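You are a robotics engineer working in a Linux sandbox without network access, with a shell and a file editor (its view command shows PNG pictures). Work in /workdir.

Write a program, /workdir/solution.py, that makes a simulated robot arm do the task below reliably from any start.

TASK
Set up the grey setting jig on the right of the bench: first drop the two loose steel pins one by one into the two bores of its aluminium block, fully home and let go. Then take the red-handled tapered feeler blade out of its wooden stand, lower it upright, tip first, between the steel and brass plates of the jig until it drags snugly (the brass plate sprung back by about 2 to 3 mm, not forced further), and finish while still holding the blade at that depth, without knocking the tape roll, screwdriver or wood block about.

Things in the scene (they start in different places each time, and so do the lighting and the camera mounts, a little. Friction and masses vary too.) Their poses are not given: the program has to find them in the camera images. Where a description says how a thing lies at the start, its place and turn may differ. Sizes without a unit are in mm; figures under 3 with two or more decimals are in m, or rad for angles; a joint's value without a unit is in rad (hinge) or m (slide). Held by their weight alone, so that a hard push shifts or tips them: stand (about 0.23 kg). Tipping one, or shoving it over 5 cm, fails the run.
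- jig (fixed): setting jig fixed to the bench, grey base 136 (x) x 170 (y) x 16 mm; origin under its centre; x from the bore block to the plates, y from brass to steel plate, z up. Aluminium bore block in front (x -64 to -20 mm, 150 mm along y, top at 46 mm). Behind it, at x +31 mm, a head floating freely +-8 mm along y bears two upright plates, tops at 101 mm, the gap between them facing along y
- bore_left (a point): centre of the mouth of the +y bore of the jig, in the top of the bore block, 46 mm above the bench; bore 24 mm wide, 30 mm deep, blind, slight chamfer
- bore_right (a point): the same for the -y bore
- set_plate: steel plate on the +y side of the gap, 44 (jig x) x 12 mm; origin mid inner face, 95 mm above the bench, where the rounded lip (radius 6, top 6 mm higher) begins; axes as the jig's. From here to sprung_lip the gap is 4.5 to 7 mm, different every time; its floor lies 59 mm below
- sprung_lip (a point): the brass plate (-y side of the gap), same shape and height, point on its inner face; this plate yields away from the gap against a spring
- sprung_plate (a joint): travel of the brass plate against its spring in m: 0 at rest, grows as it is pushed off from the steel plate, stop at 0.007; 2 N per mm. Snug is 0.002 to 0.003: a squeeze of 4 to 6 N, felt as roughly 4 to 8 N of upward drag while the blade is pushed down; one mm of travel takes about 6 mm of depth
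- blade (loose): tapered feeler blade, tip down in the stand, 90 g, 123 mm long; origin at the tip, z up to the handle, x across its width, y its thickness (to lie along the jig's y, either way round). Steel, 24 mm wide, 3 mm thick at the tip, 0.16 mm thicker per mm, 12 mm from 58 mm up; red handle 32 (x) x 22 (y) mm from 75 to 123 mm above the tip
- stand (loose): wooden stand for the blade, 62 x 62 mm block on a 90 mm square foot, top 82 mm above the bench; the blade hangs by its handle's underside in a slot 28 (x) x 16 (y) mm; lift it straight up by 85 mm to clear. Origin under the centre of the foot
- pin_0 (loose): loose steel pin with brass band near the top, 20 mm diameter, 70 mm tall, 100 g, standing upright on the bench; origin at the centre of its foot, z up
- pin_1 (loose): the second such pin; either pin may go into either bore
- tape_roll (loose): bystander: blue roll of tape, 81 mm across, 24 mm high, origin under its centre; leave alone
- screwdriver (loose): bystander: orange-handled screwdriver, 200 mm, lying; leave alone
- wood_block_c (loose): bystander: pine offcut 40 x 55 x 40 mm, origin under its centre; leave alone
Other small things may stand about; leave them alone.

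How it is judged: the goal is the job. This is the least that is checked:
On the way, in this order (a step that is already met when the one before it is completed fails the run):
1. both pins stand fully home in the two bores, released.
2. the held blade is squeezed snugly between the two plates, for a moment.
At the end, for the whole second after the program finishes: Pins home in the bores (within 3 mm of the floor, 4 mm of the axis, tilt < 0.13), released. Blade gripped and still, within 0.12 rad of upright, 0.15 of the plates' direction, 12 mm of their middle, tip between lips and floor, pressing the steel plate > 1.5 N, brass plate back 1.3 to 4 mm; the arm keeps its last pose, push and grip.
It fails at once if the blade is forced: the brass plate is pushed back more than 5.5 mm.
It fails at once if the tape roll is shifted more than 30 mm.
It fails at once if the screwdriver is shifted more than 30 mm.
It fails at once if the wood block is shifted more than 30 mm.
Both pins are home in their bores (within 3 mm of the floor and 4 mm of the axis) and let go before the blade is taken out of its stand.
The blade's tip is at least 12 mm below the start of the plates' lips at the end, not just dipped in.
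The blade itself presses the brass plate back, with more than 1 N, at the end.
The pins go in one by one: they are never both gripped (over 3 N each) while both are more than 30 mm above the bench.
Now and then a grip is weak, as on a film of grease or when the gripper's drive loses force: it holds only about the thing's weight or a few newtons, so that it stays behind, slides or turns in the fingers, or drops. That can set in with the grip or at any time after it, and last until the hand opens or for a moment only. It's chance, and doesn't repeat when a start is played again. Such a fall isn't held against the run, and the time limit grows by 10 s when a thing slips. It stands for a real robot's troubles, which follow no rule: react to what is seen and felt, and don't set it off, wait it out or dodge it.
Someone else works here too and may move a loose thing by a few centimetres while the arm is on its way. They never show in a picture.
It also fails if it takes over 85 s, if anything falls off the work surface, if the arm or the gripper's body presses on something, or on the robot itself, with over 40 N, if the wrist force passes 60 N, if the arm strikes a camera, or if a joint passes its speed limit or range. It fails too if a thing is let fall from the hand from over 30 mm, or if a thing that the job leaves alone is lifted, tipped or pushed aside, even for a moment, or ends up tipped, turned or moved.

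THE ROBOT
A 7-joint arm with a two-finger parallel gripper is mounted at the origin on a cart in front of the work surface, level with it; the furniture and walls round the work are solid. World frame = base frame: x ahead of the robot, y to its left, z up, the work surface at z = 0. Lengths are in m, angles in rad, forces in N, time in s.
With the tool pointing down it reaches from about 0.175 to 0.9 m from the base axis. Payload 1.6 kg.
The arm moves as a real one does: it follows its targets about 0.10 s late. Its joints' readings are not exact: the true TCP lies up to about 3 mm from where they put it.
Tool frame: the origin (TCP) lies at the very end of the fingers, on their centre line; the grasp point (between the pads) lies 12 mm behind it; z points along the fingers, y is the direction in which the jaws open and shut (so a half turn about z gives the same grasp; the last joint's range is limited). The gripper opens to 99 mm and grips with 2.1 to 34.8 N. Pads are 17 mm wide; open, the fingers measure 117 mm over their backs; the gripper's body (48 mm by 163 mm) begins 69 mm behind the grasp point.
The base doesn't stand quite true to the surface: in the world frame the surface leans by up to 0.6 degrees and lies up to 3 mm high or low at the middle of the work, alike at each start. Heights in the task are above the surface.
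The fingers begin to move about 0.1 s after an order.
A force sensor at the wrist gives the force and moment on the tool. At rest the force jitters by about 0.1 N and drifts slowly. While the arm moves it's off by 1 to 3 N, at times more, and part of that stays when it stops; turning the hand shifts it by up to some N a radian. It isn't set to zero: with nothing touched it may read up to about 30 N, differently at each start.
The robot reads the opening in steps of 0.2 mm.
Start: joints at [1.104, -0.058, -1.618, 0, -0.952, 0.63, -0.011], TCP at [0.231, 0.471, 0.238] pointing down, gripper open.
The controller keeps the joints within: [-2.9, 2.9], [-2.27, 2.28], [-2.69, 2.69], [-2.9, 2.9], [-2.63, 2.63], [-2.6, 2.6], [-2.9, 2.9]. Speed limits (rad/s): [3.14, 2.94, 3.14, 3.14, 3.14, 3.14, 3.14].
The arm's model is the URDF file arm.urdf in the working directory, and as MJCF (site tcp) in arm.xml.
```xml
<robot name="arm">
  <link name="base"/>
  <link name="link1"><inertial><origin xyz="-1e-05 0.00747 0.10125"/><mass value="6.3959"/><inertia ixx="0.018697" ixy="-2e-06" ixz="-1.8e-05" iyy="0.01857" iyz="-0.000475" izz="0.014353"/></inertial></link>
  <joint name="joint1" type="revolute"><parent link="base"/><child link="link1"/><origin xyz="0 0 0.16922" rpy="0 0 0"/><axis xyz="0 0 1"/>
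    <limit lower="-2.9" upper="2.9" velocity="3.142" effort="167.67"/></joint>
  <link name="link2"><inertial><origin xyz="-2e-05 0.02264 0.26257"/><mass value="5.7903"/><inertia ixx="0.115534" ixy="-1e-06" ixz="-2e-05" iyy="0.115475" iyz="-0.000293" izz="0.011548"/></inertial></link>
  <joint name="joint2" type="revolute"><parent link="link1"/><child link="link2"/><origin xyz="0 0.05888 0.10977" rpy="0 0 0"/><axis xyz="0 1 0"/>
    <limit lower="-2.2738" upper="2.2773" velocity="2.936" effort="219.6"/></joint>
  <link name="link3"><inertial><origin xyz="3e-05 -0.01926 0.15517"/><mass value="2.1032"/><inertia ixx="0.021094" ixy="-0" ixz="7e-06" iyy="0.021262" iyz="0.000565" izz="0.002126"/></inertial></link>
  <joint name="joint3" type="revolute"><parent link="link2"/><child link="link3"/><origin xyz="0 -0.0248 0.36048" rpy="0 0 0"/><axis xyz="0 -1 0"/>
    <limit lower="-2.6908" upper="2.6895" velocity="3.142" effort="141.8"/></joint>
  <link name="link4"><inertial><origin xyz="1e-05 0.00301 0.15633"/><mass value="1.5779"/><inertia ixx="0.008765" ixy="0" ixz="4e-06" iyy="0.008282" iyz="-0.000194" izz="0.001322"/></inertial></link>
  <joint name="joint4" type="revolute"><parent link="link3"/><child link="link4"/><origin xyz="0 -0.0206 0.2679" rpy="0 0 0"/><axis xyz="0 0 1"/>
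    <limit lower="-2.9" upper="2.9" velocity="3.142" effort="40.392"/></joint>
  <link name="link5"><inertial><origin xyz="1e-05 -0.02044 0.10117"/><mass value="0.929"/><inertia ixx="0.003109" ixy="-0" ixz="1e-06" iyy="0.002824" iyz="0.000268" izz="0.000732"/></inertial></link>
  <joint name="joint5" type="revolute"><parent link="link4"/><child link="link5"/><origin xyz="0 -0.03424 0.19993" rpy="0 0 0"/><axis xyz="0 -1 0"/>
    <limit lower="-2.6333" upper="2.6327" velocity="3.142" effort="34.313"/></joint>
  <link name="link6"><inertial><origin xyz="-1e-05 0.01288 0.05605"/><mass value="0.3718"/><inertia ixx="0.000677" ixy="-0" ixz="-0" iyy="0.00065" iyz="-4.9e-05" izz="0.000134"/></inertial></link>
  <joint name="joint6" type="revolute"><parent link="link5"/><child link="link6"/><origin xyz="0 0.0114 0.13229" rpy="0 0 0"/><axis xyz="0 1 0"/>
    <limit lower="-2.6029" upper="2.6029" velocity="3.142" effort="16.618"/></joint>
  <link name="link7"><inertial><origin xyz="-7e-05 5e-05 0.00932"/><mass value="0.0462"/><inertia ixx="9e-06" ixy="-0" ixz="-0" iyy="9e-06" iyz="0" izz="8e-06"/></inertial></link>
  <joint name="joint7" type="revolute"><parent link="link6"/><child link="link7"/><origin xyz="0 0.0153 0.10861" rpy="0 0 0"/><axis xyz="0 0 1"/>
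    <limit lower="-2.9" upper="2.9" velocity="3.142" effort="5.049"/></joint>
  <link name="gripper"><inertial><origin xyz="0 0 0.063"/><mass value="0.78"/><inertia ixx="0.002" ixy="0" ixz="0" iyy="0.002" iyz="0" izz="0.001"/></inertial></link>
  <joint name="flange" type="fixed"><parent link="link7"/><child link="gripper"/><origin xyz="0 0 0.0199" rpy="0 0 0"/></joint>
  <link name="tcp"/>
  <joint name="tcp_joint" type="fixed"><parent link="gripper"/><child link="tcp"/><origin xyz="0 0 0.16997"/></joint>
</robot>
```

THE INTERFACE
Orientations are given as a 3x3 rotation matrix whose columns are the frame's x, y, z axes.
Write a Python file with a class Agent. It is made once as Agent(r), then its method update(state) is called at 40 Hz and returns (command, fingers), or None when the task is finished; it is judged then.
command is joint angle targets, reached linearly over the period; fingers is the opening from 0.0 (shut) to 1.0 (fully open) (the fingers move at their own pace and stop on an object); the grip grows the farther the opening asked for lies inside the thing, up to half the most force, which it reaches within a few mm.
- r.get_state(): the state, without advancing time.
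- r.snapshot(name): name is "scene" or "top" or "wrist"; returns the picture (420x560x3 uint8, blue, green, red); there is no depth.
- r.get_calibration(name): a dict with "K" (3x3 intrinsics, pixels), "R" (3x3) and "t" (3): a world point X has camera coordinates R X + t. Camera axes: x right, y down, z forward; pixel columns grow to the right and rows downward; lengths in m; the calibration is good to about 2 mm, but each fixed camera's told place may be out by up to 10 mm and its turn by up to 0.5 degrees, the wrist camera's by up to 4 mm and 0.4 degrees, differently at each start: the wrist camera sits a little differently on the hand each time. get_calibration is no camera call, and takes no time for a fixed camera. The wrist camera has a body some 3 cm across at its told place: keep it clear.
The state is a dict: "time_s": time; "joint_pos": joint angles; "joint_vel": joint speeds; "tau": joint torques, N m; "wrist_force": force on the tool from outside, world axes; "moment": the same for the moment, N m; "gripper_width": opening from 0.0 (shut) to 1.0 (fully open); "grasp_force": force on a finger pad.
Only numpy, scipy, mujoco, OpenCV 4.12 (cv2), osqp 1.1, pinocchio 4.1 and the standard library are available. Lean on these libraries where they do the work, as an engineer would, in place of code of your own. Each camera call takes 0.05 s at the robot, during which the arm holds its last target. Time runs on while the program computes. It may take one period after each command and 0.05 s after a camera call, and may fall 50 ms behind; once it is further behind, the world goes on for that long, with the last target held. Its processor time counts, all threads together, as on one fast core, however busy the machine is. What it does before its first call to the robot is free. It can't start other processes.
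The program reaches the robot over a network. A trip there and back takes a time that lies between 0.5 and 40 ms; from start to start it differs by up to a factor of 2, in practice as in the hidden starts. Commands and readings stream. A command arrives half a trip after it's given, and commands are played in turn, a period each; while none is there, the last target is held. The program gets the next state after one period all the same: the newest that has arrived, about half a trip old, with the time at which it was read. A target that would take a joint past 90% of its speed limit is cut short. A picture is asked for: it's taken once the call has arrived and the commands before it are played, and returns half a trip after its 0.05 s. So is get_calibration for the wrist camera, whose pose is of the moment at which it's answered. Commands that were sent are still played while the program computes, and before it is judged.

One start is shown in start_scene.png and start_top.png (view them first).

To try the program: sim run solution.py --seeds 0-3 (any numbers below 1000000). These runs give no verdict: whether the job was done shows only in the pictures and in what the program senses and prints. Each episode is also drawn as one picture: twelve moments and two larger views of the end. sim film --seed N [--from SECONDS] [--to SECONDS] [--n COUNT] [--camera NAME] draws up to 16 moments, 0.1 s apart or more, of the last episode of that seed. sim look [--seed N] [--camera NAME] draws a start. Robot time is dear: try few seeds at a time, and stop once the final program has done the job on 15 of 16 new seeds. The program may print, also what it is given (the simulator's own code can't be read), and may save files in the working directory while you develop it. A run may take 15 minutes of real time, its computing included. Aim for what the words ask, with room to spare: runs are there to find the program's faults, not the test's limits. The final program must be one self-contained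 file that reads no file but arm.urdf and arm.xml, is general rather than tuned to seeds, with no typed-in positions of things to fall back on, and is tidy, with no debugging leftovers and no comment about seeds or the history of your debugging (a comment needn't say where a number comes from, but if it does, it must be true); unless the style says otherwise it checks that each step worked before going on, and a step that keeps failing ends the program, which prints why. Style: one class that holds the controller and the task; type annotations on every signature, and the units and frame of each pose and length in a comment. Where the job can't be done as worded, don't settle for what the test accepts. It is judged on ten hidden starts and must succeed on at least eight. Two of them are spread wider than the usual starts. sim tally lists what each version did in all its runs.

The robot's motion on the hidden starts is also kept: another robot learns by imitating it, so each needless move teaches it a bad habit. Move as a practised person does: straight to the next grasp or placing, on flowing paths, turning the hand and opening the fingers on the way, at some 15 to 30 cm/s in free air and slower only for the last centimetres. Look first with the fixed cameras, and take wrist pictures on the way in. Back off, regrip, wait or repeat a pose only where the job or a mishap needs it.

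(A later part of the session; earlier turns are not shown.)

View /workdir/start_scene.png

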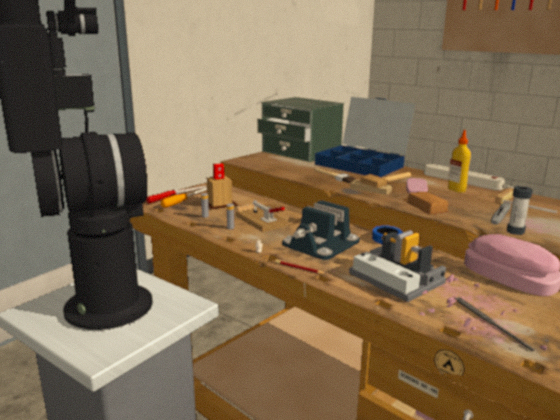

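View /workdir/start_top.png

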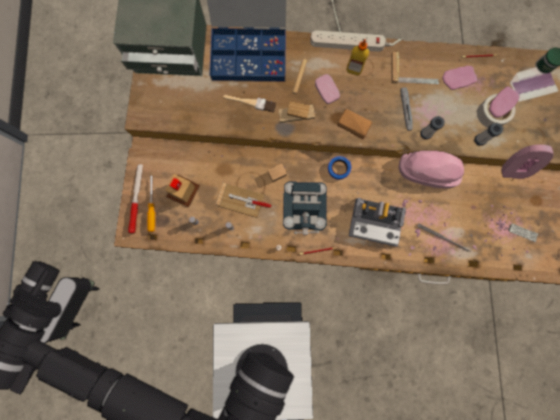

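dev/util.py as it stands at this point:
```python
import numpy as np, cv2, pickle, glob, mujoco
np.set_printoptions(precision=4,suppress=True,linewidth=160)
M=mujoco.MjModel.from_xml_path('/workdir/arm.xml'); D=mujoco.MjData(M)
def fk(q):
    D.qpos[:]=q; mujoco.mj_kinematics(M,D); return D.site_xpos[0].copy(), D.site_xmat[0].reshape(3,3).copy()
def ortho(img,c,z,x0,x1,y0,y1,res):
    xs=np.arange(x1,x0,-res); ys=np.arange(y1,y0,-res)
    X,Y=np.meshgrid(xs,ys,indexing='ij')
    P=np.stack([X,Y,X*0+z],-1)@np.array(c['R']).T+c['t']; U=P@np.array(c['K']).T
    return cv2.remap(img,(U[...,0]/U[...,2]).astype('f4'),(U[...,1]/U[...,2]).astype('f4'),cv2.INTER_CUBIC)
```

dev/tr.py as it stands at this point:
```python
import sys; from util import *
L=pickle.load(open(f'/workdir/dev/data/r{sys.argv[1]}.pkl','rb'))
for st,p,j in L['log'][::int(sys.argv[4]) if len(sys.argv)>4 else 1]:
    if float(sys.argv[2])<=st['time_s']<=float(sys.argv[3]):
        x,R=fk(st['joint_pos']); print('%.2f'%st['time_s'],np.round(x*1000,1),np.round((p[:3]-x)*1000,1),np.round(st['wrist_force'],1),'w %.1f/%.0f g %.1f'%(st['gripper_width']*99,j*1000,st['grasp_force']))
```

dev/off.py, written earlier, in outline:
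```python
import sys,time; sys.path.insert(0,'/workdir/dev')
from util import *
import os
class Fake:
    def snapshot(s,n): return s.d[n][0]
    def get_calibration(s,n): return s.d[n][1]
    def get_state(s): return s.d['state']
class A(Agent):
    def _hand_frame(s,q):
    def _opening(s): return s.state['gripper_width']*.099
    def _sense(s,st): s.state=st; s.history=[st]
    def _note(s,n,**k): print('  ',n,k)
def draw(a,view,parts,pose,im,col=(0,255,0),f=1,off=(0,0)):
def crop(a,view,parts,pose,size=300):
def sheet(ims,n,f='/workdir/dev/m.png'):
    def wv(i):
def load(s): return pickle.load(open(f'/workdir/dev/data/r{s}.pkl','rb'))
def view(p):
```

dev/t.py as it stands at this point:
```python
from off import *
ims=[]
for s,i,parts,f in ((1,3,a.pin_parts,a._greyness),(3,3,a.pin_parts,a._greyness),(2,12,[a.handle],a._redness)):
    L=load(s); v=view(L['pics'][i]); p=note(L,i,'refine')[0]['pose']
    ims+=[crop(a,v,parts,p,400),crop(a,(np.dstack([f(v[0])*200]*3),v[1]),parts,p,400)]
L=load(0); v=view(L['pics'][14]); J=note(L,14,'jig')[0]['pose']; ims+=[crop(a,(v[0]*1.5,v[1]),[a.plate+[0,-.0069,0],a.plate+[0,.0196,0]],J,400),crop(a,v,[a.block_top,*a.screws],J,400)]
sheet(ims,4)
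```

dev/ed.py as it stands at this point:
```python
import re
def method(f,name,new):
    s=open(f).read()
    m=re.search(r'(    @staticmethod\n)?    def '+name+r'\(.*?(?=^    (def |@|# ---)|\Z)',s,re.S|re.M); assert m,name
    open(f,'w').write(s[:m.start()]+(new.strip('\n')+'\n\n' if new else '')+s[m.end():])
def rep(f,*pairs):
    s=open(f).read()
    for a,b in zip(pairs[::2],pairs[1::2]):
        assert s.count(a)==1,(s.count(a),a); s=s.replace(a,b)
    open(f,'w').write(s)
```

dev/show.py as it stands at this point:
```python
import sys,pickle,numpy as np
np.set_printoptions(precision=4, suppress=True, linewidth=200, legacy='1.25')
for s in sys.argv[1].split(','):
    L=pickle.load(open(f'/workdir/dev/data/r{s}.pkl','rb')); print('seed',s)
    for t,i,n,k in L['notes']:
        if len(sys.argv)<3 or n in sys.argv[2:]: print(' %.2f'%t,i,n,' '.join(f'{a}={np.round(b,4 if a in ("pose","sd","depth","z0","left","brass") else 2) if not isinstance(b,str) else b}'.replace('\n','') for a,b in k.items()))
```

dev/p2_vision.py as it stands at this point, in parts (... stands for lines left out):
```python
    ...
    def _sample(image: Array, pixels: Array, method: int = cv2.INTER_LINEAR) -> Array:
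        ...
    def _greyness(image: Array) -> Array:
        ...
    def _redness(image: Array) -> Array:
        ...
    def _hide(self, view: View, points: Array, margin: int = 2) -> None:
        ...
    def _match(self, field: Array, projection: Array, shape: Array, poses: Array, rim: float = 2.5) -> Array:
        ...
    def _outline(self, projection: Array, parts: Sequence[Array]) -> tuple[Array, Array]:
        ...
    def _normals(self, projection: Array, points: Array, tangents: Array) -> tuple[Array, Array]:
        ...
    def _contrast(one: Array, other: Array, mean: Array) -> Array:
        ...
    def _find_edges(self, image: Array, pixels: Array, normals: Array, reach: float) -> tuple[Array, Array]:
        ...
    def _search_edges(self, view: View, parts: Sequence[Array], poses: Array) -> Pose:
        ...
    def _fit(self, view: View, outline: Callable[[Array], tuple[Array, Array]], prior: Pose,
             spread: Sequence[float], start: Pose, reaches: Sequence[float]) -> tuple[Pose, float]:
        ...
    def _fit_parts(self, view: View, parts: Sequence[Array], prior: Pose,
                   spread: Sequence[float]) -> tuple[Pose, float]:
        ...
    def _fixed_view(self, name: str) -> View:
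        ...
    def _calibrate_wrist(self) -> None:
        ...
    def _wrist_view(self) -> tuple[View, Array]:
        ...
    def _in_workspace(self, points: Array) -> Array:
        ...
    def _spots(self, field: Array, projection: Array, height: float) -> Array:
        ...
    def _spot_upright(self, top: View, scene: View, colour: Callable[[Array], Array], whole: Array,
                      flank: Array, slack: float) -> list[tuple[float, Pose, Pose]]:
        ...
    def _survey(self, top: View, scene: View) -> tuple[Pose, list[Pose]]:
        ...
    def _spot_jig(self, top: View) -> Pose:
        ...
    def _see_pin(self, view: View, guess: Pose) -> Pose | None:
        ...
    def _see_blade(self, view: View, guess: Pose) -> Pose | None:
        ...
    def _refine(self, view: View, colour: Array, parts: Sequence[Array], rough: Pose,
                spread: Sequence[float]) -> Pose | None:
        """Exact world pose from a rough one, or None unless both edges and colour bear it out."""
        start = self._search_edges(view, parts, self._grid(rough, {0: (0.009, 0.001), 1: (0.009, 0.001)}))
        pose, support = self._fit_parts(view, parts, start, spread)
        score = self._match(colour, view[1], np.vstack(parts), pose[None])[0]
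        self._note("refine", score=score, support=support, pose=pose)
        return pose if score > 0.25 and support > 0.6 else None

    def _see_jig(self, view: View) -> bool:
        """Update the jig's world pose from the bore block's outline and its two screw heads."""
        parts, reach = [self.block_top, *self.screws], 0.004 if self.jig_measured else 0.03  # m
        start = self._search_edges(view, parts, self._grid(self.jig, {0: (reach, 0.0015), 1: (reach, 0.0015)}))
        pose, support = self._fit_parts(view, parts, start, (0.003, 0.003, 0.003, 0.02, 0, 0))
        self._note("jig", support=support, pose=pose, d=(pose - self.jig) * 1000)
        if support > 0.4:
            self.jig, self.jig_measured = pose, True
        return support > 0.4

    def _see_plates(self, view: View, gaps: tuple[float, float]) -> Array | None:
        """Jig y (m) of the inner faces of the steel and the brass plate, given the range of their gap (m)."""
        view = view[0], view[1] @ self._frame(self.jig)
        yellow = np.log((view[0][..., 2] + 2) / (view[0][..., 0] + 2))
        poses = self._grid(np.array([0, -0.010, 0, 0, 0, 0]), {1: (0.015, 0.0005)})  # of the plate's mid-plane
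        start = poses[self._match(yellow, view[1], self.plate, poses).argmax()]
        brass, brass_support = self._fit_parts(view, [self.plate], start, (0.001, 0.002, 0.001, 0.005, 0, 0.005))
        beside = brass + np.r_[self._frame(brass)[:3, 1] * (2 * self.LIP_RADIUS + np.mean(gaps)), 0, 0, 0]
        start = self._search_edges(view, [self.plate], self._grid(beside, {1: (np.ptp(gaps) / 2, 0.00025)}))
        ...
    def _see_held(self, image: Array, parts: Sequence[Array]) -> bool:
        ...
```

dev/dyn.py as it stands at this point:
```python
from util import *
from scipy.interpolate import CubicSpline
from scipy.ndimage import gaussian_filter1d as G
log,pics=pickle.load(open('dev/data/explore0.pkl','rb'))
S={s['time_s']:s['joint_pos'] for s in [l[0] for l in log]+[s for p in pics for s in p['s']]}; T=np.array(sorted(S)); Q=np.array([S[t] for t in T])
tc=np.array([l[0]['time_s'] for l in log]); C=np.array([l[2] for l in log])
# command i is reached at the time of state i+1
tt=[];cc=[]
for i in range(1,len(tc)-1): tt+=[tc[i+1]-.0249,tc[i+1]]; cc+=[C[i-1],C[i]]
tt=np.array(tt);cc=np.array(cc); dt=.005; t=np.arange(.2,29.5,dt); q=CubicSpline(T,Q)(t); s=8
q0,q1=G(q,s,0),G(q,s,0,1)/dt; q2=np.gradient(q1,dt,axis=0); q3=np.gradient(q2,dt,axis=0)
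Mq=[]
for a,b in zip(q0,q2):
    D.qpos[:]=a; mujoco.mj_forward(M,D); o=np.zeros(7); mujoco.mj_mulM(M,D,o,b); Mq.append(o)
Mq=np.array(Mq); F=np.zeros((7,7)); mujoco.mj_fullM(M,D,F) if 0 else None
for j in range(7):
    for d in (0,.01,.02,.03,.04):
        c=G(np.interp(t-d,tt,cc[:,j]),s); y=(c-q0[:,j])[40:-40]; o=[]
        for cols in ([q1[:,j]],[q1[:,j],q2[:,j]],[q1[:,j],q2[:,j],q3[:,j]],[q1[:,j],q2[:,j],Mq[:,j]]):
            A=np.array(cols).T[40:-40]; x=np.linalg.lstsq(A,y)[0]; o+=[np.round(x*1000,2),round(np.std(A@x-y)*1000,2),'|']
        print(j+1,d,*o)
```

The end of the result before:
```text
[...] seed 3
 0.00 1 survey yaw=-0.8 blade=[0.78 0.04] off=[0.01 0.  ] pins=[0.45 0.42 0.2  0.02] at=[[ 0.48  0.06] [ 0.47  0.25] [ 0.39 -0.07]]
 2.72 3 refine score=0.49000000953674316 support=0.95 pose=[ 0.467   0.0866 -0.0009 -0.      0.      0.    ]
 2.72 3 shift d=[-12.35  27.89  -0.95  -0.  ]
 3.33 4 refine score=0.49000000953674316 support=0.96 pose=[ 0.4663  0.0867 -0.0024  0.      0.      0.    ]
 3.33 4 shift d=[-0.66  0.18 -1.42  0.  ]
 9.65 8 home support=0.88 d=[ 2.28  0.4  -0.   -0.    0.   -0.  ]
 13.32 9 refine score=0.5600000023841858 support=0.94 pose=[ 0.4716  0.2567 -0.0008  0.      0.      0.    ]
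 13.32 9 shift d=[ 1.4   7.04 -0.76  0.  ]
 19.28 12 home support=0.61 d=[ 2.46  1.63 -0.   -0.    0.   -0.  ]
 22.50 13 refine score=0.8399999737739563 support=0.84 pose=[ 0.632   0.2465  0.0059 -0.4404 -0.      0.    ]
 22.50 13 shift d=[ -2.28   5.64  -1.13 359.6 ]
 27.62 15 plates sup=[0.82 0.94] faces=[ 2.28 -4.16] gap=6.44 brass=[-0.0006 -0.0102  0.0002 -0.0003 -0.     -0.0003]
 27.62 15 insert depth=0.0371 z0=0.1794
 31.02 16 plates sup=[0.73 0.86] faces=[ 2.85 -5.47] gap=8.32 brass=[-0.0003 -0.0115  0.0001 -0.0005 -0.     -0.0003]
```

```bash
cd /workdir; cat > dev/fz.py <<'E'
import sys; from util import *
ims=[]
for s in sys.argv[1].split(','):
    L=pickle.load(open(f'/workdir/dev/data/r{s}.pkl','rb')); N=[(t,k) for t,j,n,k in L['notes'] if n=='insert']
    if not N: continue
    t0,k=N[0]; S=[l[0] for l in L['log'] if l[0]['time_s']>t0]; d=np.array([k['z0']-fk(x['joint_pos'])[0][2] for x in S])*1000; F=np.array([x['wrist_force'] for x in S]); F-=np.median(F[d<0],0)
    im=np.full((330,560,3),255,'u1'); P=lambda d,f:(int(170+d*8),int(280-f*25))
    for g in range(-20,50,10): cv2.line(im,P(g,-5),P(g,12),(210,)*3); cv2.putText(im,str(g),P(g,-1.8),0,.4,0)
    for g in range(0,12,2): cv2.line(im,P(-30,g),P(50,g),(210,)*3); cv2.putText(im,str(g),P(-21,g),0,.4,0)
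    for c,col in enumerate(((200,200,255),(150,230,150),(255,0,0))): cv2.polylines(im,[np.array([P(a,b) for a,b in zip(d,F[:,c])])],False,col)
    o=k['depth']*1000-15.6; cv2.line(im,P(o,-1),P(o,3),(0,0,255)); cv2.putText(im,s,(40,20),0,.6,0); ims.append(im)
n=3; ims+=[ims[0]*0]*(-len(ims)%n); cv2.imwrite('/workdir/dev/f.png',np.vstack([np.hstack(ims[i:i+n]) for i in range(0,len(ims),n)]))
E
python3 dev/fz.py 0,2,3; python3 dev/show.py 1 held jig;  python3 dev/tr.py 1 8 8.5
cat > dev/t.py <<'E'
from off import *
ims=[]
for s,i in ((0,7),(0,11),(2,7),(1,6),(1,-1),(3,12)):
    L=load(s); v=L['pics'][i]['im'].astype('f4')*1.5,L['pics'][i]['P']; J=L['pics'][i]['jig']; y=.045*(1 if i>9 else -1)
    ims+=[crop(a,v,[a.screws[y<0],a._cylinder(-.042,y,.012,.046,.046)]+([a.pin_parts[2]+[-.042,y,.016]] if s!=1 else []),J,450)]
for s,i in ((0,14),(0,15),(2,14),(2,15),(3,15),(3,16)):
    L=load(s); v=L['pics'][i]['im'].astype('f4')*1.5,L['pics'][i]['P']; J=note(L,i,'jig')[0]['pose']; f=note(L,i,'plates')[0]['faces']/1000
    ims+=[crop(a,v,[a.plate+[0,f[0]+.006,0],a.plate+[0,f[1]-.006,0]],J,450)]
sheet(ims,4)
E
python3 dev/t.py
```

View /workdir/dev/m.png

View /workdir/dev/f.png

```text
seed 1
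 3.34 4 held support=0.97 pose=[-0.0007 -0.     -0.0409  0.      0.0074  0.    ] d=[-0.6  -0.05 -0.78  0.    7.43  0.  ]
 6.96 5 held support=0.97 pose=[-0.0012  0.0001 -0.0412  0.      0.0114  0.    ] d=[-0.46  0.14 -0.34  0.    3.96  0.  ]
 6.96 5 jig support=0.8 pose=[ 0.4466 -0.4212  0.0005  0.2664 -0.      0.    ] d=[ 11.77 -20.28   0.52  -1.34  -0.     0.  ]
 7.62 6 held support=0.84 pose=[-0.0009 -0.     -0.0413  0.      0.008   0.    ] d=[ 0.22 -0.1  -0.06  0.   -3.39  0.  ]
 7.62 6 jig support=0.72 pose=[ 0.4454 -0.4199 -0.0028  0.2656 -0.     -0.    ] d=[-1.11  1.27 -3.34 -0.8  -0.   -0.  ]
8.02 [ 418.4 -475.6   98. ] [-0.8  1.1 -7.8] [-4.1 -7.3 -3.2] w 19.5/8 g 17.4
8.04 [ 418.2 -475.6   96.9] [-0.7  1.1 -8.2] [-4.3 -7.6 -4.1] w 19.5/8 g 17.4
8.07 [ 418.1 -475.5   95.8] [-0.6  1.1 -8.5] [-4.5 -6.8 -4. ] w 19.5/8 g 17.4
8.09 [ 417.9 -475.3   94.4] [-0.5  1.  -8.7] [-4.1 -7.6 -3.8] w 19.5/8 g 17.4
8.12 [ 417.8 -475.2   93. ] [-0.4  0.9 -8.8] [-3.8 -7.5 -3.7] w 19.5/8 g 17.4
8.14 [ 417.7 -475.1   91.5] [-0.3  0.8 -8.9] [-3.8 -7.7 -3.5] w 19.5/8 g 17.4
8.17 [ 417.6 -474.9   89.9] [-0.2  0.7 -8.8] [-3.7 -7.9 -4. ] w 19.5/8 g 17.4
8.19 [ 417.5 -474.7   88.2] [-0.2  0.5 -8.6] [-4.  -7.  -4.4] w 19.5/8 g 17.4
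8.22 [ 417.4 -474.6   86.5] [-0.1  0.4 -8.4] [-3.7 -7.1 -4.7] w 19.5/8 g 17.4
8.24 [ 417.3 -474.5   84.8] [ 0.   0.2 -8.2] [-4.2 -7.4 -4.3] w 19.5/8 g 17.4
8.27 [ 417.2 -474.3   83.1] [ 0.1  0.1 -8. ] [-4.2 -7.7 -4.2] w 19.5/8 g 17.4
8.29 [ 417.2 -474.2   81.4] [ 0.1  0.  -7.9] [-4.6 -7.3 -3.5] w 19.5/8 g 17.4
8.32 [ 417.1 -474.2   79.9] [0. 0. 0.] [-5.9 -7.2  3.6] w 19.5/8 g 17.4
8.34 [ 417.1 -474.1   78.3] [ 0.1 -0.   1.6] [-4.1 -7.9 -4.5] w 19.5/8 g 17.4
8.37 [ 417.  -474.    76.8] [ 0.1 -0.1  3.1] [-4.3 -7.8 -3.5] w 19.5/8 g 17.4
8.39 [ 416.8 -473.7   75.6] [ 0.4 -0.4  4.3] [-3.7 -8.1 -5.4] w 19.5/8 g 17.4
8.42 [ 416.5 -473.5   75.2] [ 0.6 -0.7  4.6] [-3.9 -7.6 -4.6] w 19.5/8 g 17.4
8.44 [ 416.5 -473.4   75.5] [ 0.6 -0.7  4.3] [-4.1 -7.5 -4.6] w 19.5/8 g 17.4
8.47 [ 416.5 -473.5   76.1] [ 0.6 -0.7  3.8] [-3.8 -7.6 -4.7] w 19.5/8 g 17.4
8.49 [ 416.7 -473.6   76.9] [ 0.5 -0.6  3. ] [-3.6 -7.4 -4.5] w 19.5/8 g 17.4
```

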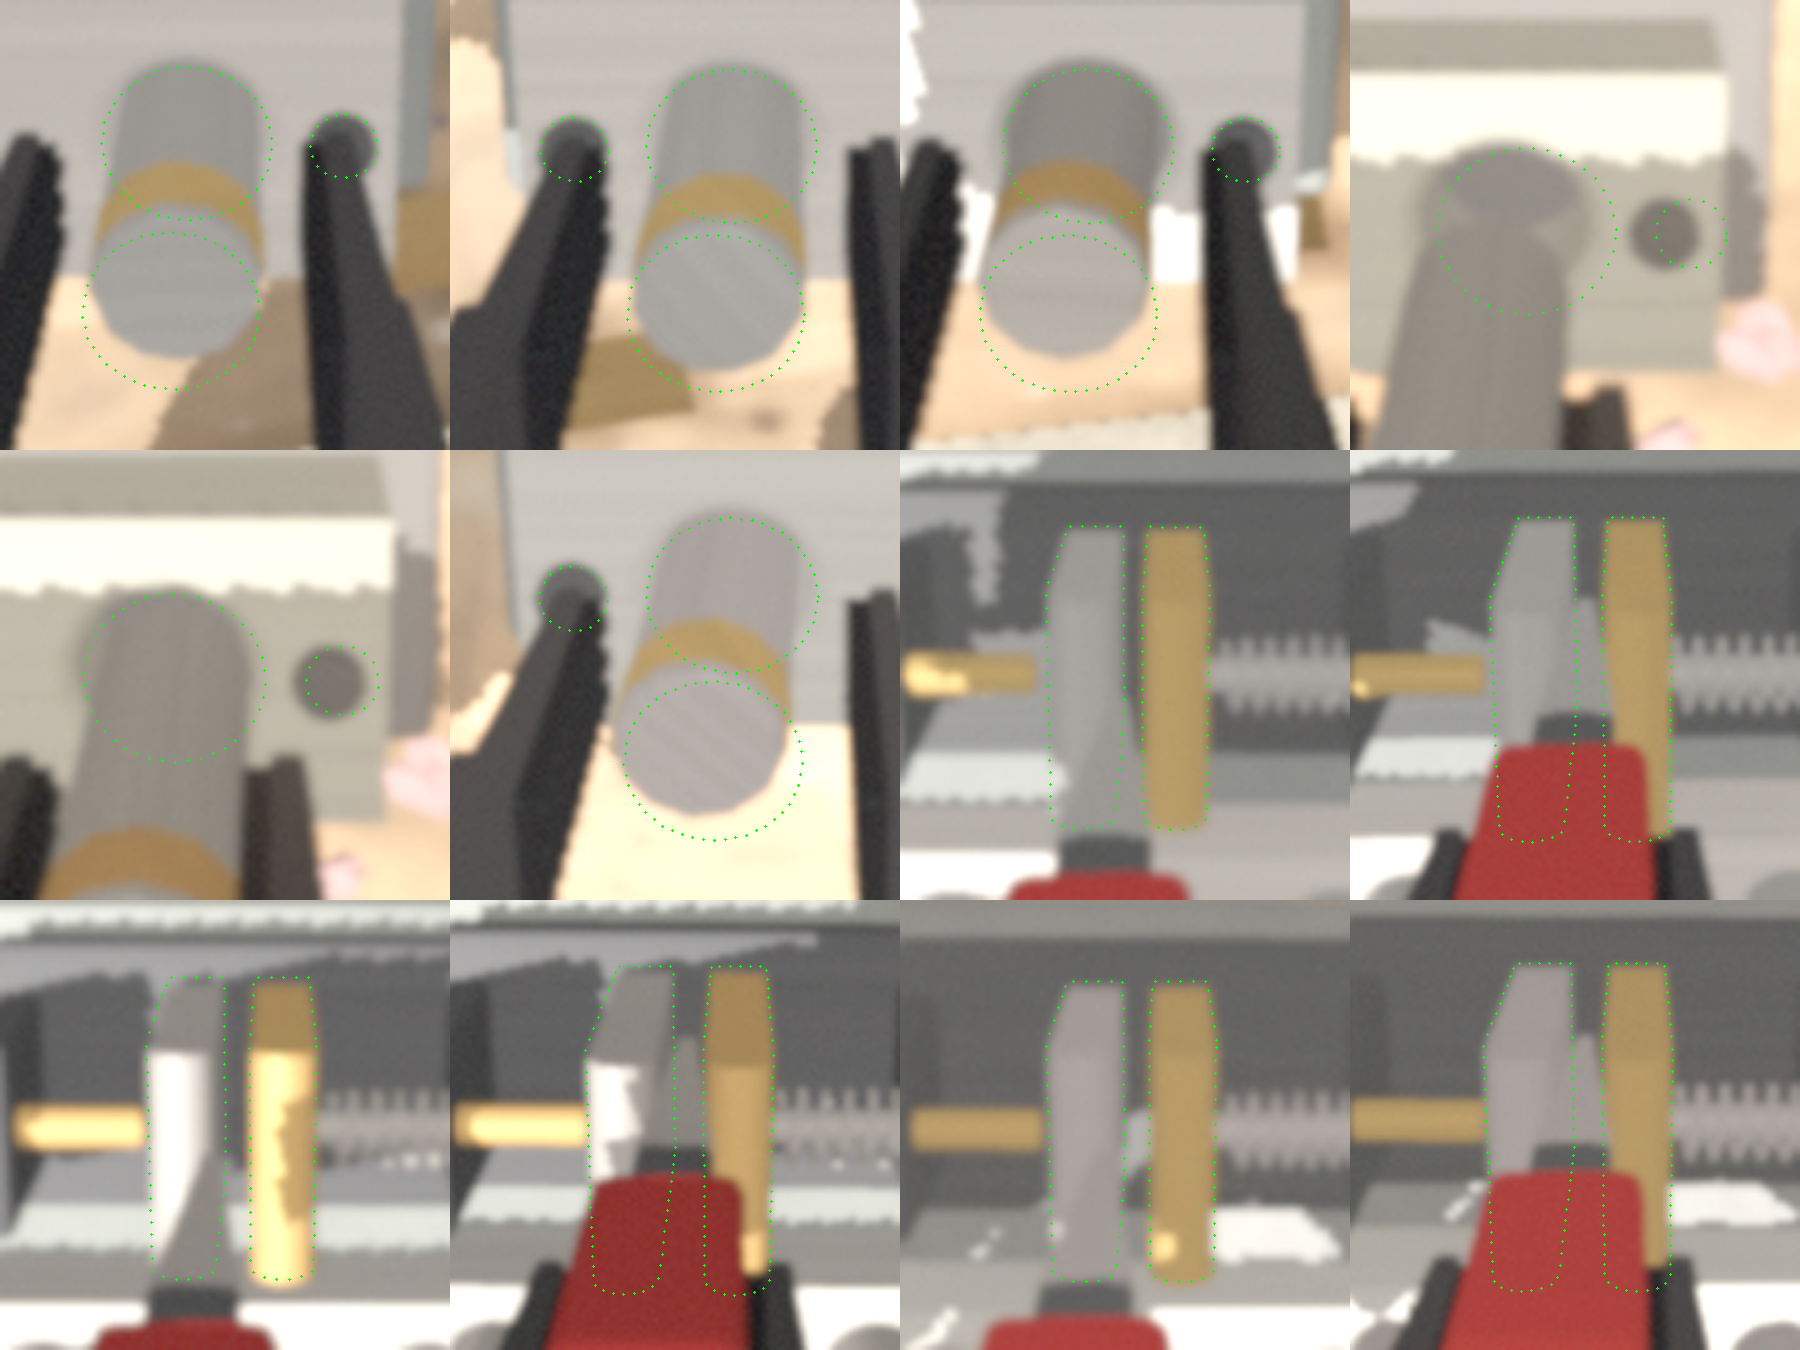

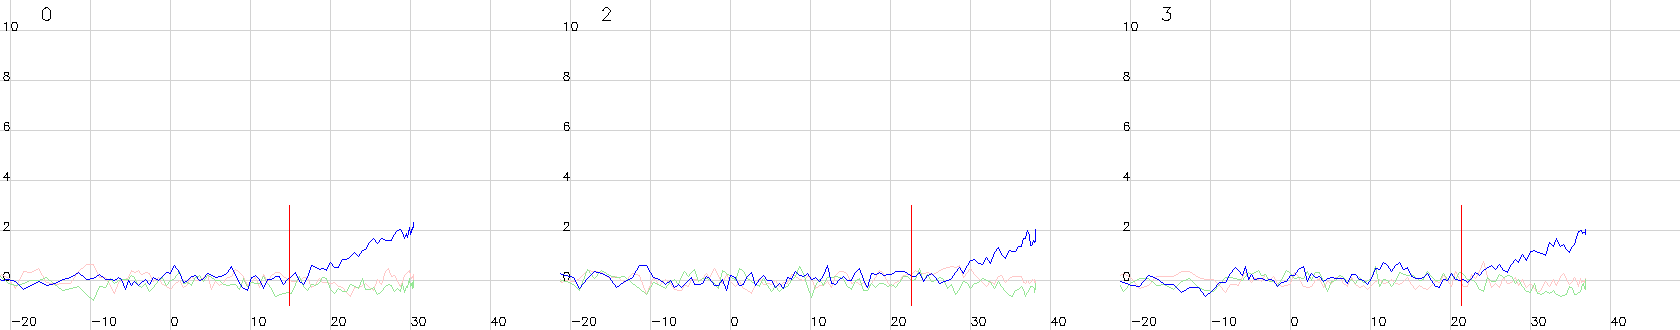

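```bash
cd /workdir; cat > dev/t.py <<'E'
from off import *
ims=[]
for s in (0,2,3):
    L=load(s); I=[j for t,j,n,k in L['notes'] if n in('home','jig')]; H=[j for t,j,n,k in L['notes'] if n=='home']
    for y,h in zip((-.045,.045),H):
        A_=0;b=0
        for i in [i for i in I if i>=h]:
            p=L['pics'][i]; v=view(p); a.jig=p['jig']; a.jig_measured=True; a._note=lambda *x,**k:0; a._see_jig(v); v=v[0],v[1]@a._frame(a.jig)
            home=np.array([-.042,y,.016,0,0,0]); q,sup=a._fit_parts(v,a.pin_parts[1:],a._search_edges(v,a.pin_parts[1:],a._grid(home,{0:(.006,.0005),1:(.006,.0005)})),(.002,.002,0,0,0,0))
            c=-np.linalg.solve(v[1][:,:3],v[1][:,3]); d=q[:3]+[0,0,.068]-c; d/=np.linalg.norm(d)
            print(s,y,i,((q-home)[:2]*1000).round(1),round(sup,2),(d/d[2]).round(2),a.jig[:4])
            if sup>.6: P=np.eye(3)-np.outer(d,d); A_=A_+P; b=b+P@c
        try: print('  tri',((np.linalg.solve(A_,b)-home[:3]-[0,0,.068])*1000).round(1))
        except: pass
for s,i in ((1,5),(1,6),(0,6),(0,10),(2,10),(3,11)):
    L=load(s); p=L['pics'][i]; v=view(p); J=note(L,i,'jig')[0]['pose']; a._hide(v,a._place(p['hand']@a._frame(p['held']),a.pin))
    ims+=[crop(a,(v[0]*1.2,v[1]),[a.block_top,*a.screws],J,900)[220:680]]
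sheet(ims,2)
E
python3 dev/t.py
```

View /workdir/dev/m.png

```text
0 -0.045 7 [ 3.2 -0.6] 0.78 [ 0.65 -0.07  1.  ] [ 0.4715 -0.3697 -0.0039 -0.2886]
0 -0.045 10 [2.1 0.3] 0.96 [0.48 0.47 1.  ] [ 0.4713 -0.3691 -0.0038 -0.2866]
0 -0.045 11 [2.2 0.5] 0.83 [0.66 0.65 1.  ] [ 0.4712 -0.3691 -0.0043 -0.2917]
0 -0.045 14 [2.5 0.1] 0.93 [0.57 0.14 1.  ] [ 0.4726 -0.3702 -0.002  -0.2931]
0 -0.045 15 [2.7 0.5] 0.91 [0.73 0.17 1.  ] [ 0.4724 -0.37   -0.0028 -0.2905]
  tri [ 1.7 -0.2 -1.4]
0 0.045 11 [ 2.  -0.3] 0.86 [ 0.66 -0.06  1.  ] [ 0.4712 -0.3691 -0.0043 -0.2917]
0 0.045 14 [ 2.1 -0.7] 0.4 [ 0.57 -0.19  1.  ] [ 0.4726 -0.3702 -0.002  -0.2931]
0 0.045 15 [ 5.3 -1.2] 0.08 [ 0.72 -0.24  1.  ] [ 0.4724 -0.37   -0.0028 -0.2905]
2 -0.045 7 [3.9 0.2] 0.81 [ 0.65 -0.08  1.  ] [ 0.4567 -0.3814 -0.0039 -0.2447]
2 -0.045 10 [1.5 0.5] 0.81 [0.48 0.46 1.  ] [ 0.4566 -0.3809 -0.0037 -0.2452]
2 -0.045 11 [1.5 0.8] 0.82 [0.67 0.62 1.  ] [ 0.4568 -0.3804 -0.0038 -0.2435]
2 -0.045 14 [1.2 0.3] 0.94 [0.58 0.13 1.  ] [ 0.458  -0.3817 -0.0015 -0.2425]
2 -0.045 15 [1.3 0.8] 0.97 [0.76 0.16 1.  ] [ 0.4578 -0.3816 -0.0023 -0.2428]
  tri [ 1.5  0.4 -0.6]
2 0.045 11 [ 3.  -0.6] 0.82 [ 0.66 -0.08  1.  ] [ 0.4568 -0.3804 -0.0038 -0.2435]
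2 0.045 14 [ 2.9 -0.4] 0.2 [ 0.57 -0.2   1.  ] [ 0.458  -0.3817 -0.0015 -0.2425]
2 0.045 15 [3.  1.5] 0.0 [ 0.75 -0.27  1.  ] [ 0.4578 -0.3816 -0.0023 -0.2428]
  tri [120.9 -14.9 178.8]
3 -0.045 8 [ 2.1 -0.3] 0.89 [ 0.65 -0.08  1.  ] [ 0.4736 -0.3859 -0.0049  0.0952]
3 -0.045 11 [0.9 0.4] 0.98 [0.48 0.47 1.  ] [ 0.4739 -0.3858 -0.0029  0.1001]
3 -0.045 12 [1.2 0.5] 0.82 [0.65 0.64 1.  ] [ 0.4747 -0.3848 -0.0027  0.0896]
3 -0.045 15 [1.4 0.2] 0.97 [0.56 0.14 1.  ] [ 0.4752 -0.3864 -0.0022  0.0979]
3 -0.045 16 [1.4 0.7] 1.0 [0.74 0.16 1.  ] [ 0.4747 -0.3863 -0.0032  0.0997]
  tri [ 0.7  0.1 -1.1]
3 0.045 12 [1.3 0.1] 0.6 [ 0.65 -0.08  1.  ] [ 0.4747 -0.3848 -0.0027  0.0896]
3 0.045 15 [0. 2.] 0.0 [ 0.57 -0.2   1.  ] [ 0.4752 -0.3864 -0.0022  0.0979]
3 0.045 16 [4.5 2.5] 0.0 [ 0.73 -0.28  1.  ] [ 0.4747 -0.3863 -0.0032  0.0997]
```

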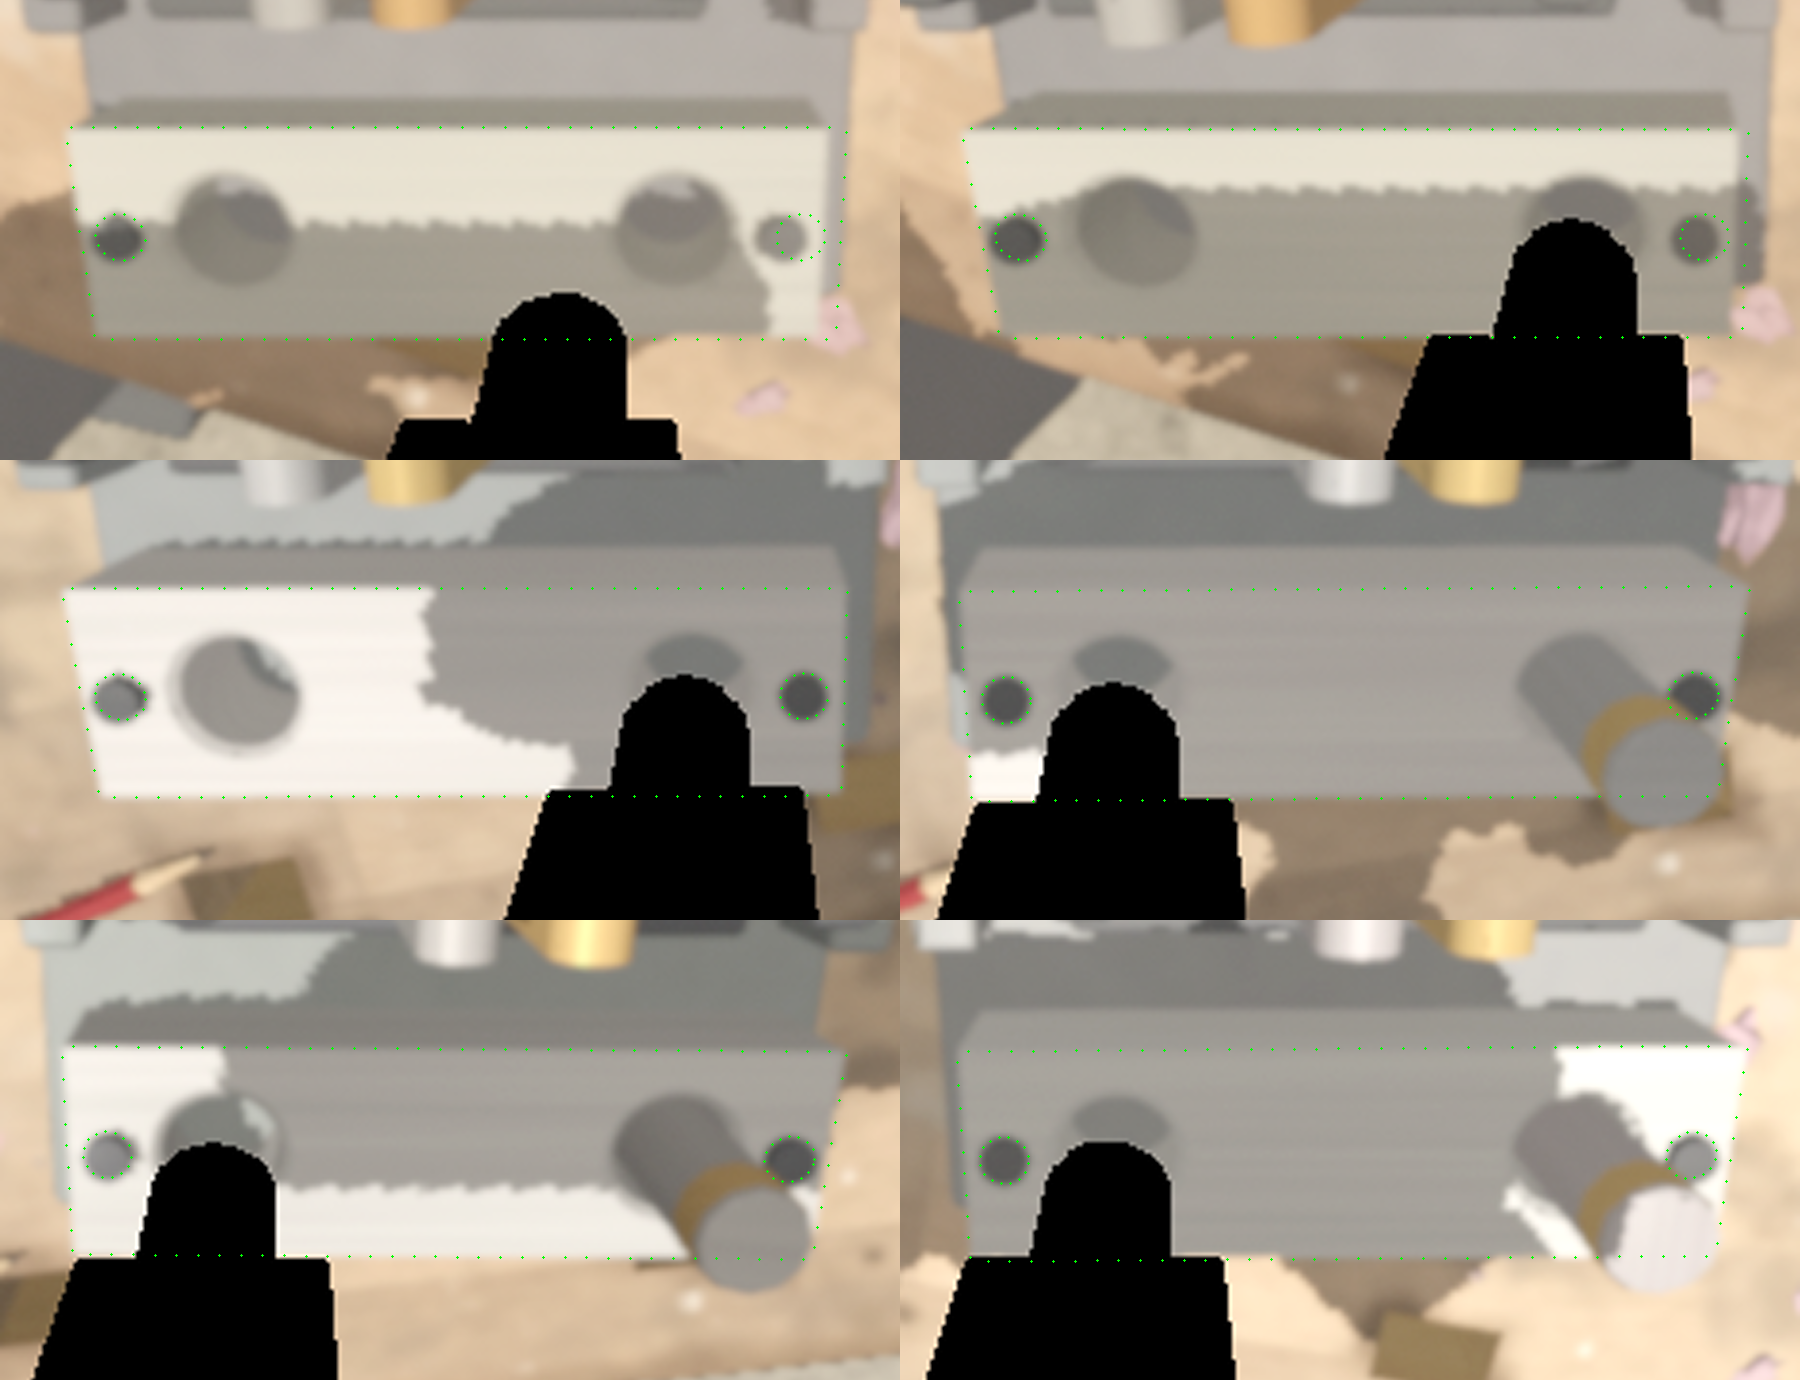

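```bash
cd /workdir/dev; python3 - <<'E'
from ed import *
f='p2_vision.py'
method(f,'_see_jig','''
    def _see_jig(self, view: View) -> bool:
        """Update the jig's world pose from the bore block's outline and its two screw heads."""
        parts, start = [self.block_top, *self.screws], self.jig
        if not self.jig_measured:
            start = self._search_edges(view, parts, self._grid(start, {0: (0.03, 0.0015), 1: (0.03, 0.0015)}))
        poses = self._grid(start, {0: (0.003, 0.001), 1: (0.003, 0.001), 2: (0.0045, 0.0015), 3: (0.015, 0.015)})
        start = self._search_edges(view, self.screws, poses)
        pose, support = self._fit_parts(view, parts, start, (0.003, 0.003, 0.003, 0.02, 0, 0), (2, 1.5, 1.5))
        self._note("jig", support=support, pose=pose, d=(pose - self.jig) * 1000)
        if support > 0.4:
            self.jig, self.jig_measured = pose, True
        return support > 0.4
''')
method(f,'_fit_parts','''
    def _fit_parts(self, view: View, parts: Sequence[Array], prior: Pose, spread: Sequence[float],
                   reaches: Sequence[float] = (3, 2, 1.5)) -> tuple[Pose, float]:
        """_fit for the outline of convex parts."""
        return self._fit(view, lambda projection: self._outline(projection, parts), prior, spread, prior, reaches)
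''')
E
cd ..; cat > dev/t.py <<'E'
from off import *
a._note=lambda *x,**k:0
for s in (0,1,2,3):
    L=load(s)
    for t,i,n,k in L['notes']:
        if n=='jig':
            p=L['pics'][i]; v=view(p); a._hide(v,a._place(p['hand']@a._frame(p['held']),a.pin if p['held'][2]>-.06 else a.handle)); a.jig_measured=p['jig'][2]<-1e-4 or s==1 and i==6
            if not a.jig_measured: a.jig=p['jig']
            t=time.process_time(); a._see_jig(v); print(s,i,a.jig[:4],k['pose'][:4],round(time.process_time()-t,3))
V=[]
for s in (0,1,2,3):
    L=load(s); V+=[(view(L['pics'][i]),k['pose']) for t,i,n,k in L['notes'] if n=='refine' and abs(k['pose'][3])<1e-3 and k['support']>.7]
log,pics=pickle.load(open('dev/data/explore0.pkl','rb')); o=[p for p in pics if p['tag']!='mv']; a.wrist_projection=load(0)['pics'][3]['W']; E=[]
for i in (0,1,4,2,3):
    r.d={'wrist':(o[i]['im'],0),'state':o[i]['s'][1]}; v=a._wrist_view()[0]
    E+=[(v,np.array([.4915,.1248,-.002,0,0,0])),(v,np.array([.4653,.0665,-.002,0,0,0]))]
for z0 in (0,.001,.002,.003):
  for lo,hi in ((.0595,.069),(.059,.068),(.06,.0699)):
    parts=[a._cylinder(0,0,.0098,*s) for s in ((z0,lo),(lo,hi),(hi,.07))]; out=[]
    for W in (V,E):
        o=[]
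        for v,p in W:
            x,sup=a._fit_parts(v,parts,p,(.005,.005,.005,0,.1,.1)); P=v[1]@a._frame(x); off,w=a._find_edges(v[0],*a._normals(P,*a._outline(P,parts)),2); o.append(np.r_[np.mean(np.minimum(abs(off[w>.5]),1)),sup,x[[2,4,5]]*1000])
        out.append(np.mean(o,0).round(3))
    print(z0,lo,hi,*out,np.std(o,0)[3:].round(1))
for s in (0,2,3):
    L=load(s); a._note=lambda n,**k:print(s,k)
    for t,i,n,k in L['notes']:
        if n=='plates':
            p=L['pics'][i]; v=view(p); a.jig=note(L,i,'jig')[0]['pose']
            for sh in (a.handle,a._box((-.013,.013),(-.007,.007),(.06,.075))): a._hide(v,a._place(p['hand']@a._frame(p['held']),sh))
            a._see_plates(v,(.004,.011)); a._hide(v,a._place(p['hand']@a._frame(p['held']),a.steel),1);a._see_plates(v,(.004,.011)); print(p['held'])
E
python3 dev/t.py | sed 's/np.float64//g; s/array//g'
```

```text
0 5 [ 0.4713 -0.3699 -0.0036 -0.2921] [ 0.4714 -0.37   -0.0033 -0.292 ] 0.032
0 6 [ 0.4714 -0.3699 -0.0036 -0.2927] [ 0.4713 -0.3699 -0.0036 -0.293 ] 0.008
0 10 [ 0.4713 -0.3691 -0.0038 -0.2871] [ 0.4713 -0.3691 -0.0038 -0.2869] 0.008
0 14 [ 0.4728 -0.3703 -0.0015 -0.2928] [ 0.4725 -0.3703 -0.0021 -0.2932] 0.007
0 15 [ 0.4722 -0.3699 -0.0031 -0.2907] [ 0.4724 -0.37   -0.0028 -0.2908] 0.006
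1 5 [ 0.4445 -0.419  -0.0045  0.2678] [ 0.4466 -0.4212  0.0005  0.2664] 0.022
1 6 [ 0.4442 -0.4185 -0.0051  0.2659] [ 0.4454 -0.4199 -0.0028  0.2656] 0.007
2 5 [ 0.4566 -0.3818 -0.0031 -0.2452] [ 0.4567 -0.3819 -0.0028 -0.245 ] 0.022
2 6 [ 0.4566 -0.3815 -0.0032 -0.245 ] [ 0.4567 -0.3816 -0.0031 -0.2449] 0.007
2 10 [ 0.4566 -0.3809 -0.0036 -0.2452] [ 0.4566 -0.3809 -0.0036 -0.2451] 0.007
2 14 [ 0.4574 -0.3816 -0.0028 -0.2428] [ 0.4579 -0.3817 -0.0016 -0.2425] 0.006
2 15 [ 0.4575 -0.3815 -0.0027 -0.2427] [ 0.4577 -0.3816 -0.0023 -0.2427] 0.006
3 6 [ 0.4734 -0.3865 -0.0049  0.0936] [ 0.4736 -0.3865 -0.0045  0.0942] 0.023
3 7 [ 0.4735 -0.3865 -0.0051  0.0913] [ 0.4735 -0.3865 -0.0052  0.0911] 0.007
3 11 [ 0.474  -0.3857 -0.0029  0.1009] [ 0.4739 -0.3858 -0.003   0.1002] 0.007
3 15 [ 0.4752 -0.3865 -0.0026  0.0945] [ 0.4756 -0.3864 -0.0018  0.0986] 0.006
3 16 [ 0.4743 -0.3863 -0.0037  0.0987] [ 0.4747 -0.3862 -0.0033  0.0997] 0.007
0 0.0595 0.069 [ 0.215  0.995 -3.522  5.809  8.284] [   nan  0.894 -2.364 -3.478 -9.883] [ 6.6 17.7]
0 0.059 0.068 [ 0.24   0.989 -4.514 -0.925  7.373] [   nan  0.883 -2.93  -5.34  -7.271] [ 4.9 13.8]
0 0.06 0.0699 [ 0.211  0.997 -2.489 11.886  9.884] [    nan   0.891  -1.755  -1.632 -11.95 ] [ 9.3 20.2]
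0.001 0.0595 0.069 [ 0.209  0.998 -3.503  1.569  7.456] [   nan  0.892 -2.45  -4.491 -6.27 ] [ 4.1 12.6]
0.001 0.059 0.068 [ 0.23   0.991 -4.563 -4.75   6.499] [   nan  0.886 -3.022 -6.518 -4.   ] [3.3 8.8]
0.001 0.06 0.0699 [ 0.206  0.997 -2.491  7.647  8.737] [   nan  0.894 -1.815 -2.535 -9.58 ] [ 6.2 17.3]
0.002 0.0595 0.069 [ 0.202  0.998 -3.59  -3.119  6.707] [   nan  0.886 -2.535 -5.793 -2.387] [3.2 7.1]
0.002 0.059 0.068 [ 0.213  0.993 -4.728 -9.771  5.293] [   nan  0.879 -3.094 -7.826 -0.809] [4.2 5. ]
0.002 0.06 0.0699 [ 0.205  0.997 -2.482  3.533  7.913] [   nan  0.894 -1.913 -3.251 -6.1  ] [ 3.5 12.3]
0.003 0.0595 0.069 [ 0.198  0.998 -3.569 -7.505  5.819] [   nan  0.891 -2.576 -6.943  0.824] [4.4 4.5]
0.003 0.059 0.068 [  0.205   0.995  -4.7   -14.3     4.439] [   nan  0.882 -3.178 -8.409  3.513] [7.5 4.7]
0.003 0.06 0.0699 [ 0.207  0.997 -2.526 -0.847  7.043] [   nan  0.892 -1.99  -4.174 -1.619] [3.5 6.5]
0 {'sup': ((0.5651095685529215), (0.9814814814814815)), 'faces': ([ 4.5727, -0.7789]), 'gap': (5.351571889590031), 'brass': ([-0.0002, -0.0068,  0.0001,  0.0003,  0.    ,  0.0001])}
0 {'sup': ((0.738268781126585), (1.0)), 'faces': ([ 4.5877, -0.7837]), 'gap': (5.371445215140973), 'brass': ([-0.0002, -0.0068,  0.0001,  0.0002,  0.    ,  0.0001])}
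[ 0.0002  0.0001 -0.0863  0.     -0.0034 -0.    ]
0 {'sup': ((0.5786074745186399), (0.9111111111111111)), 'faces': ([ 5.3975, -2.0855]), 'gap': (7.482922331821446), 'brass': ([-0.0005, -0.0081,  0.0002,  0.0003, -0.    ,  0.0003])}
0 {'sup': ((0.7512568253941139), (1.0)), 'faces': ([ 5.3837, -2.105 ]), 'gap': (7.488708836902237), 'brass': ([-0.0005, -0.0081,  0.0002,  0.0004, -0.    ,  0.0003])}
[ 0.0005  0.     -0.0862  0.     -0.0051 -0.    ]
2 {'sup': ((0.6270901073641322), (1.0)), 'faces': ([ 2.4241, -4.0902]), 'gap': (6.514215072852216), 'brass': ([-0.001 , -0.0101,  0.0003, -0.0005, -0.    , -0.0003])}
2 {'sup': ((0.7059809391483046), (1.0)), 'faces': ([ 2.4783, -4.074 ]), 'gap': (6.552293314755568), 'brass': ([-0.001 , -0.0101,  0.0003, -0.0005, -0.    , -0.0003])}
[ 0.0007  0.0001 -0.0861  0.     -0.0045 -0.    ]
2 {'sup': ((0.603991849574713), (0.9574468085106383)), 'faces': ([ 3.2779, -5.06  ]), 'gap': (8.3378977545171), 'brass': ([-0.0007, -0.011 ,  0.0002, -0.001 , -0.    ,  0.0003])}
2 {'sup': ((0.7784009261710612), (1.0)), 'faces': ([ 3.2618, -4.9821]), 'gap': (8.243990830741755), 'brass': ([-0.0007, -0.011 ,  0.0002, -0.001 , -0.    , -0.0003])}
[ 0.0002  0.0003 -0.0863  0.     -0.0009 -0.    ]
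3 {'sup': ((0.7580698068979682), (0.9818181818181818)), 'faces': ([ 2.3035, -4.1041]), 'gap': (6.407669235394696), 'brass': ([-0.0006, -0.0101,  0.0002, -0.0006, -0.    , -0.0004])}
3 {'sup': ((0.8215951686104139), (0.9423076923076923)), 'faces': ([ 2.2684, -4.1369]), 'gap': (6.405318115252894), 'brass': ([-0.0006, -0.0102,  0.0002, -0.0005, -0.    , -0.0004])}
[ 0.0005  0.0001 -0.0865  0.     -0.0033 -0.    ]
3 {'sup': ((0.7885230609742591), (0.9166666666666666)), 'faces': ([ 2.8565, -5.465 ]), 'gap': (8.321435032610133), 'brass': ([-0.0003, -0.0115,  0.0001, -0.0005, -0.    , -0.0003])}
3 {'sup': ((1.0), (0.9473684210526315)), 'faces': ([ 2.8741, -5.4616]), 'gap': (8.335687217044413), 'brass': ([-0.0003, -0.0115,  0.0001, -0.0005, -0.    , -0.0005])}
[ 0.0008  0.0001 -0.0863  0.     -0.0046 -0.    ]
numpy/_core/fromnumeric.py:3860: RuntimeWarning: Mean of empty slice.
  return _methods._mean(a, axis=axis, dtype=dtype,
numpy/_core/_methods.py:144: RuntimeWarning: invalid value encountered in scalar divide
  ret = ret.dtype.type(ret / rcount)
```

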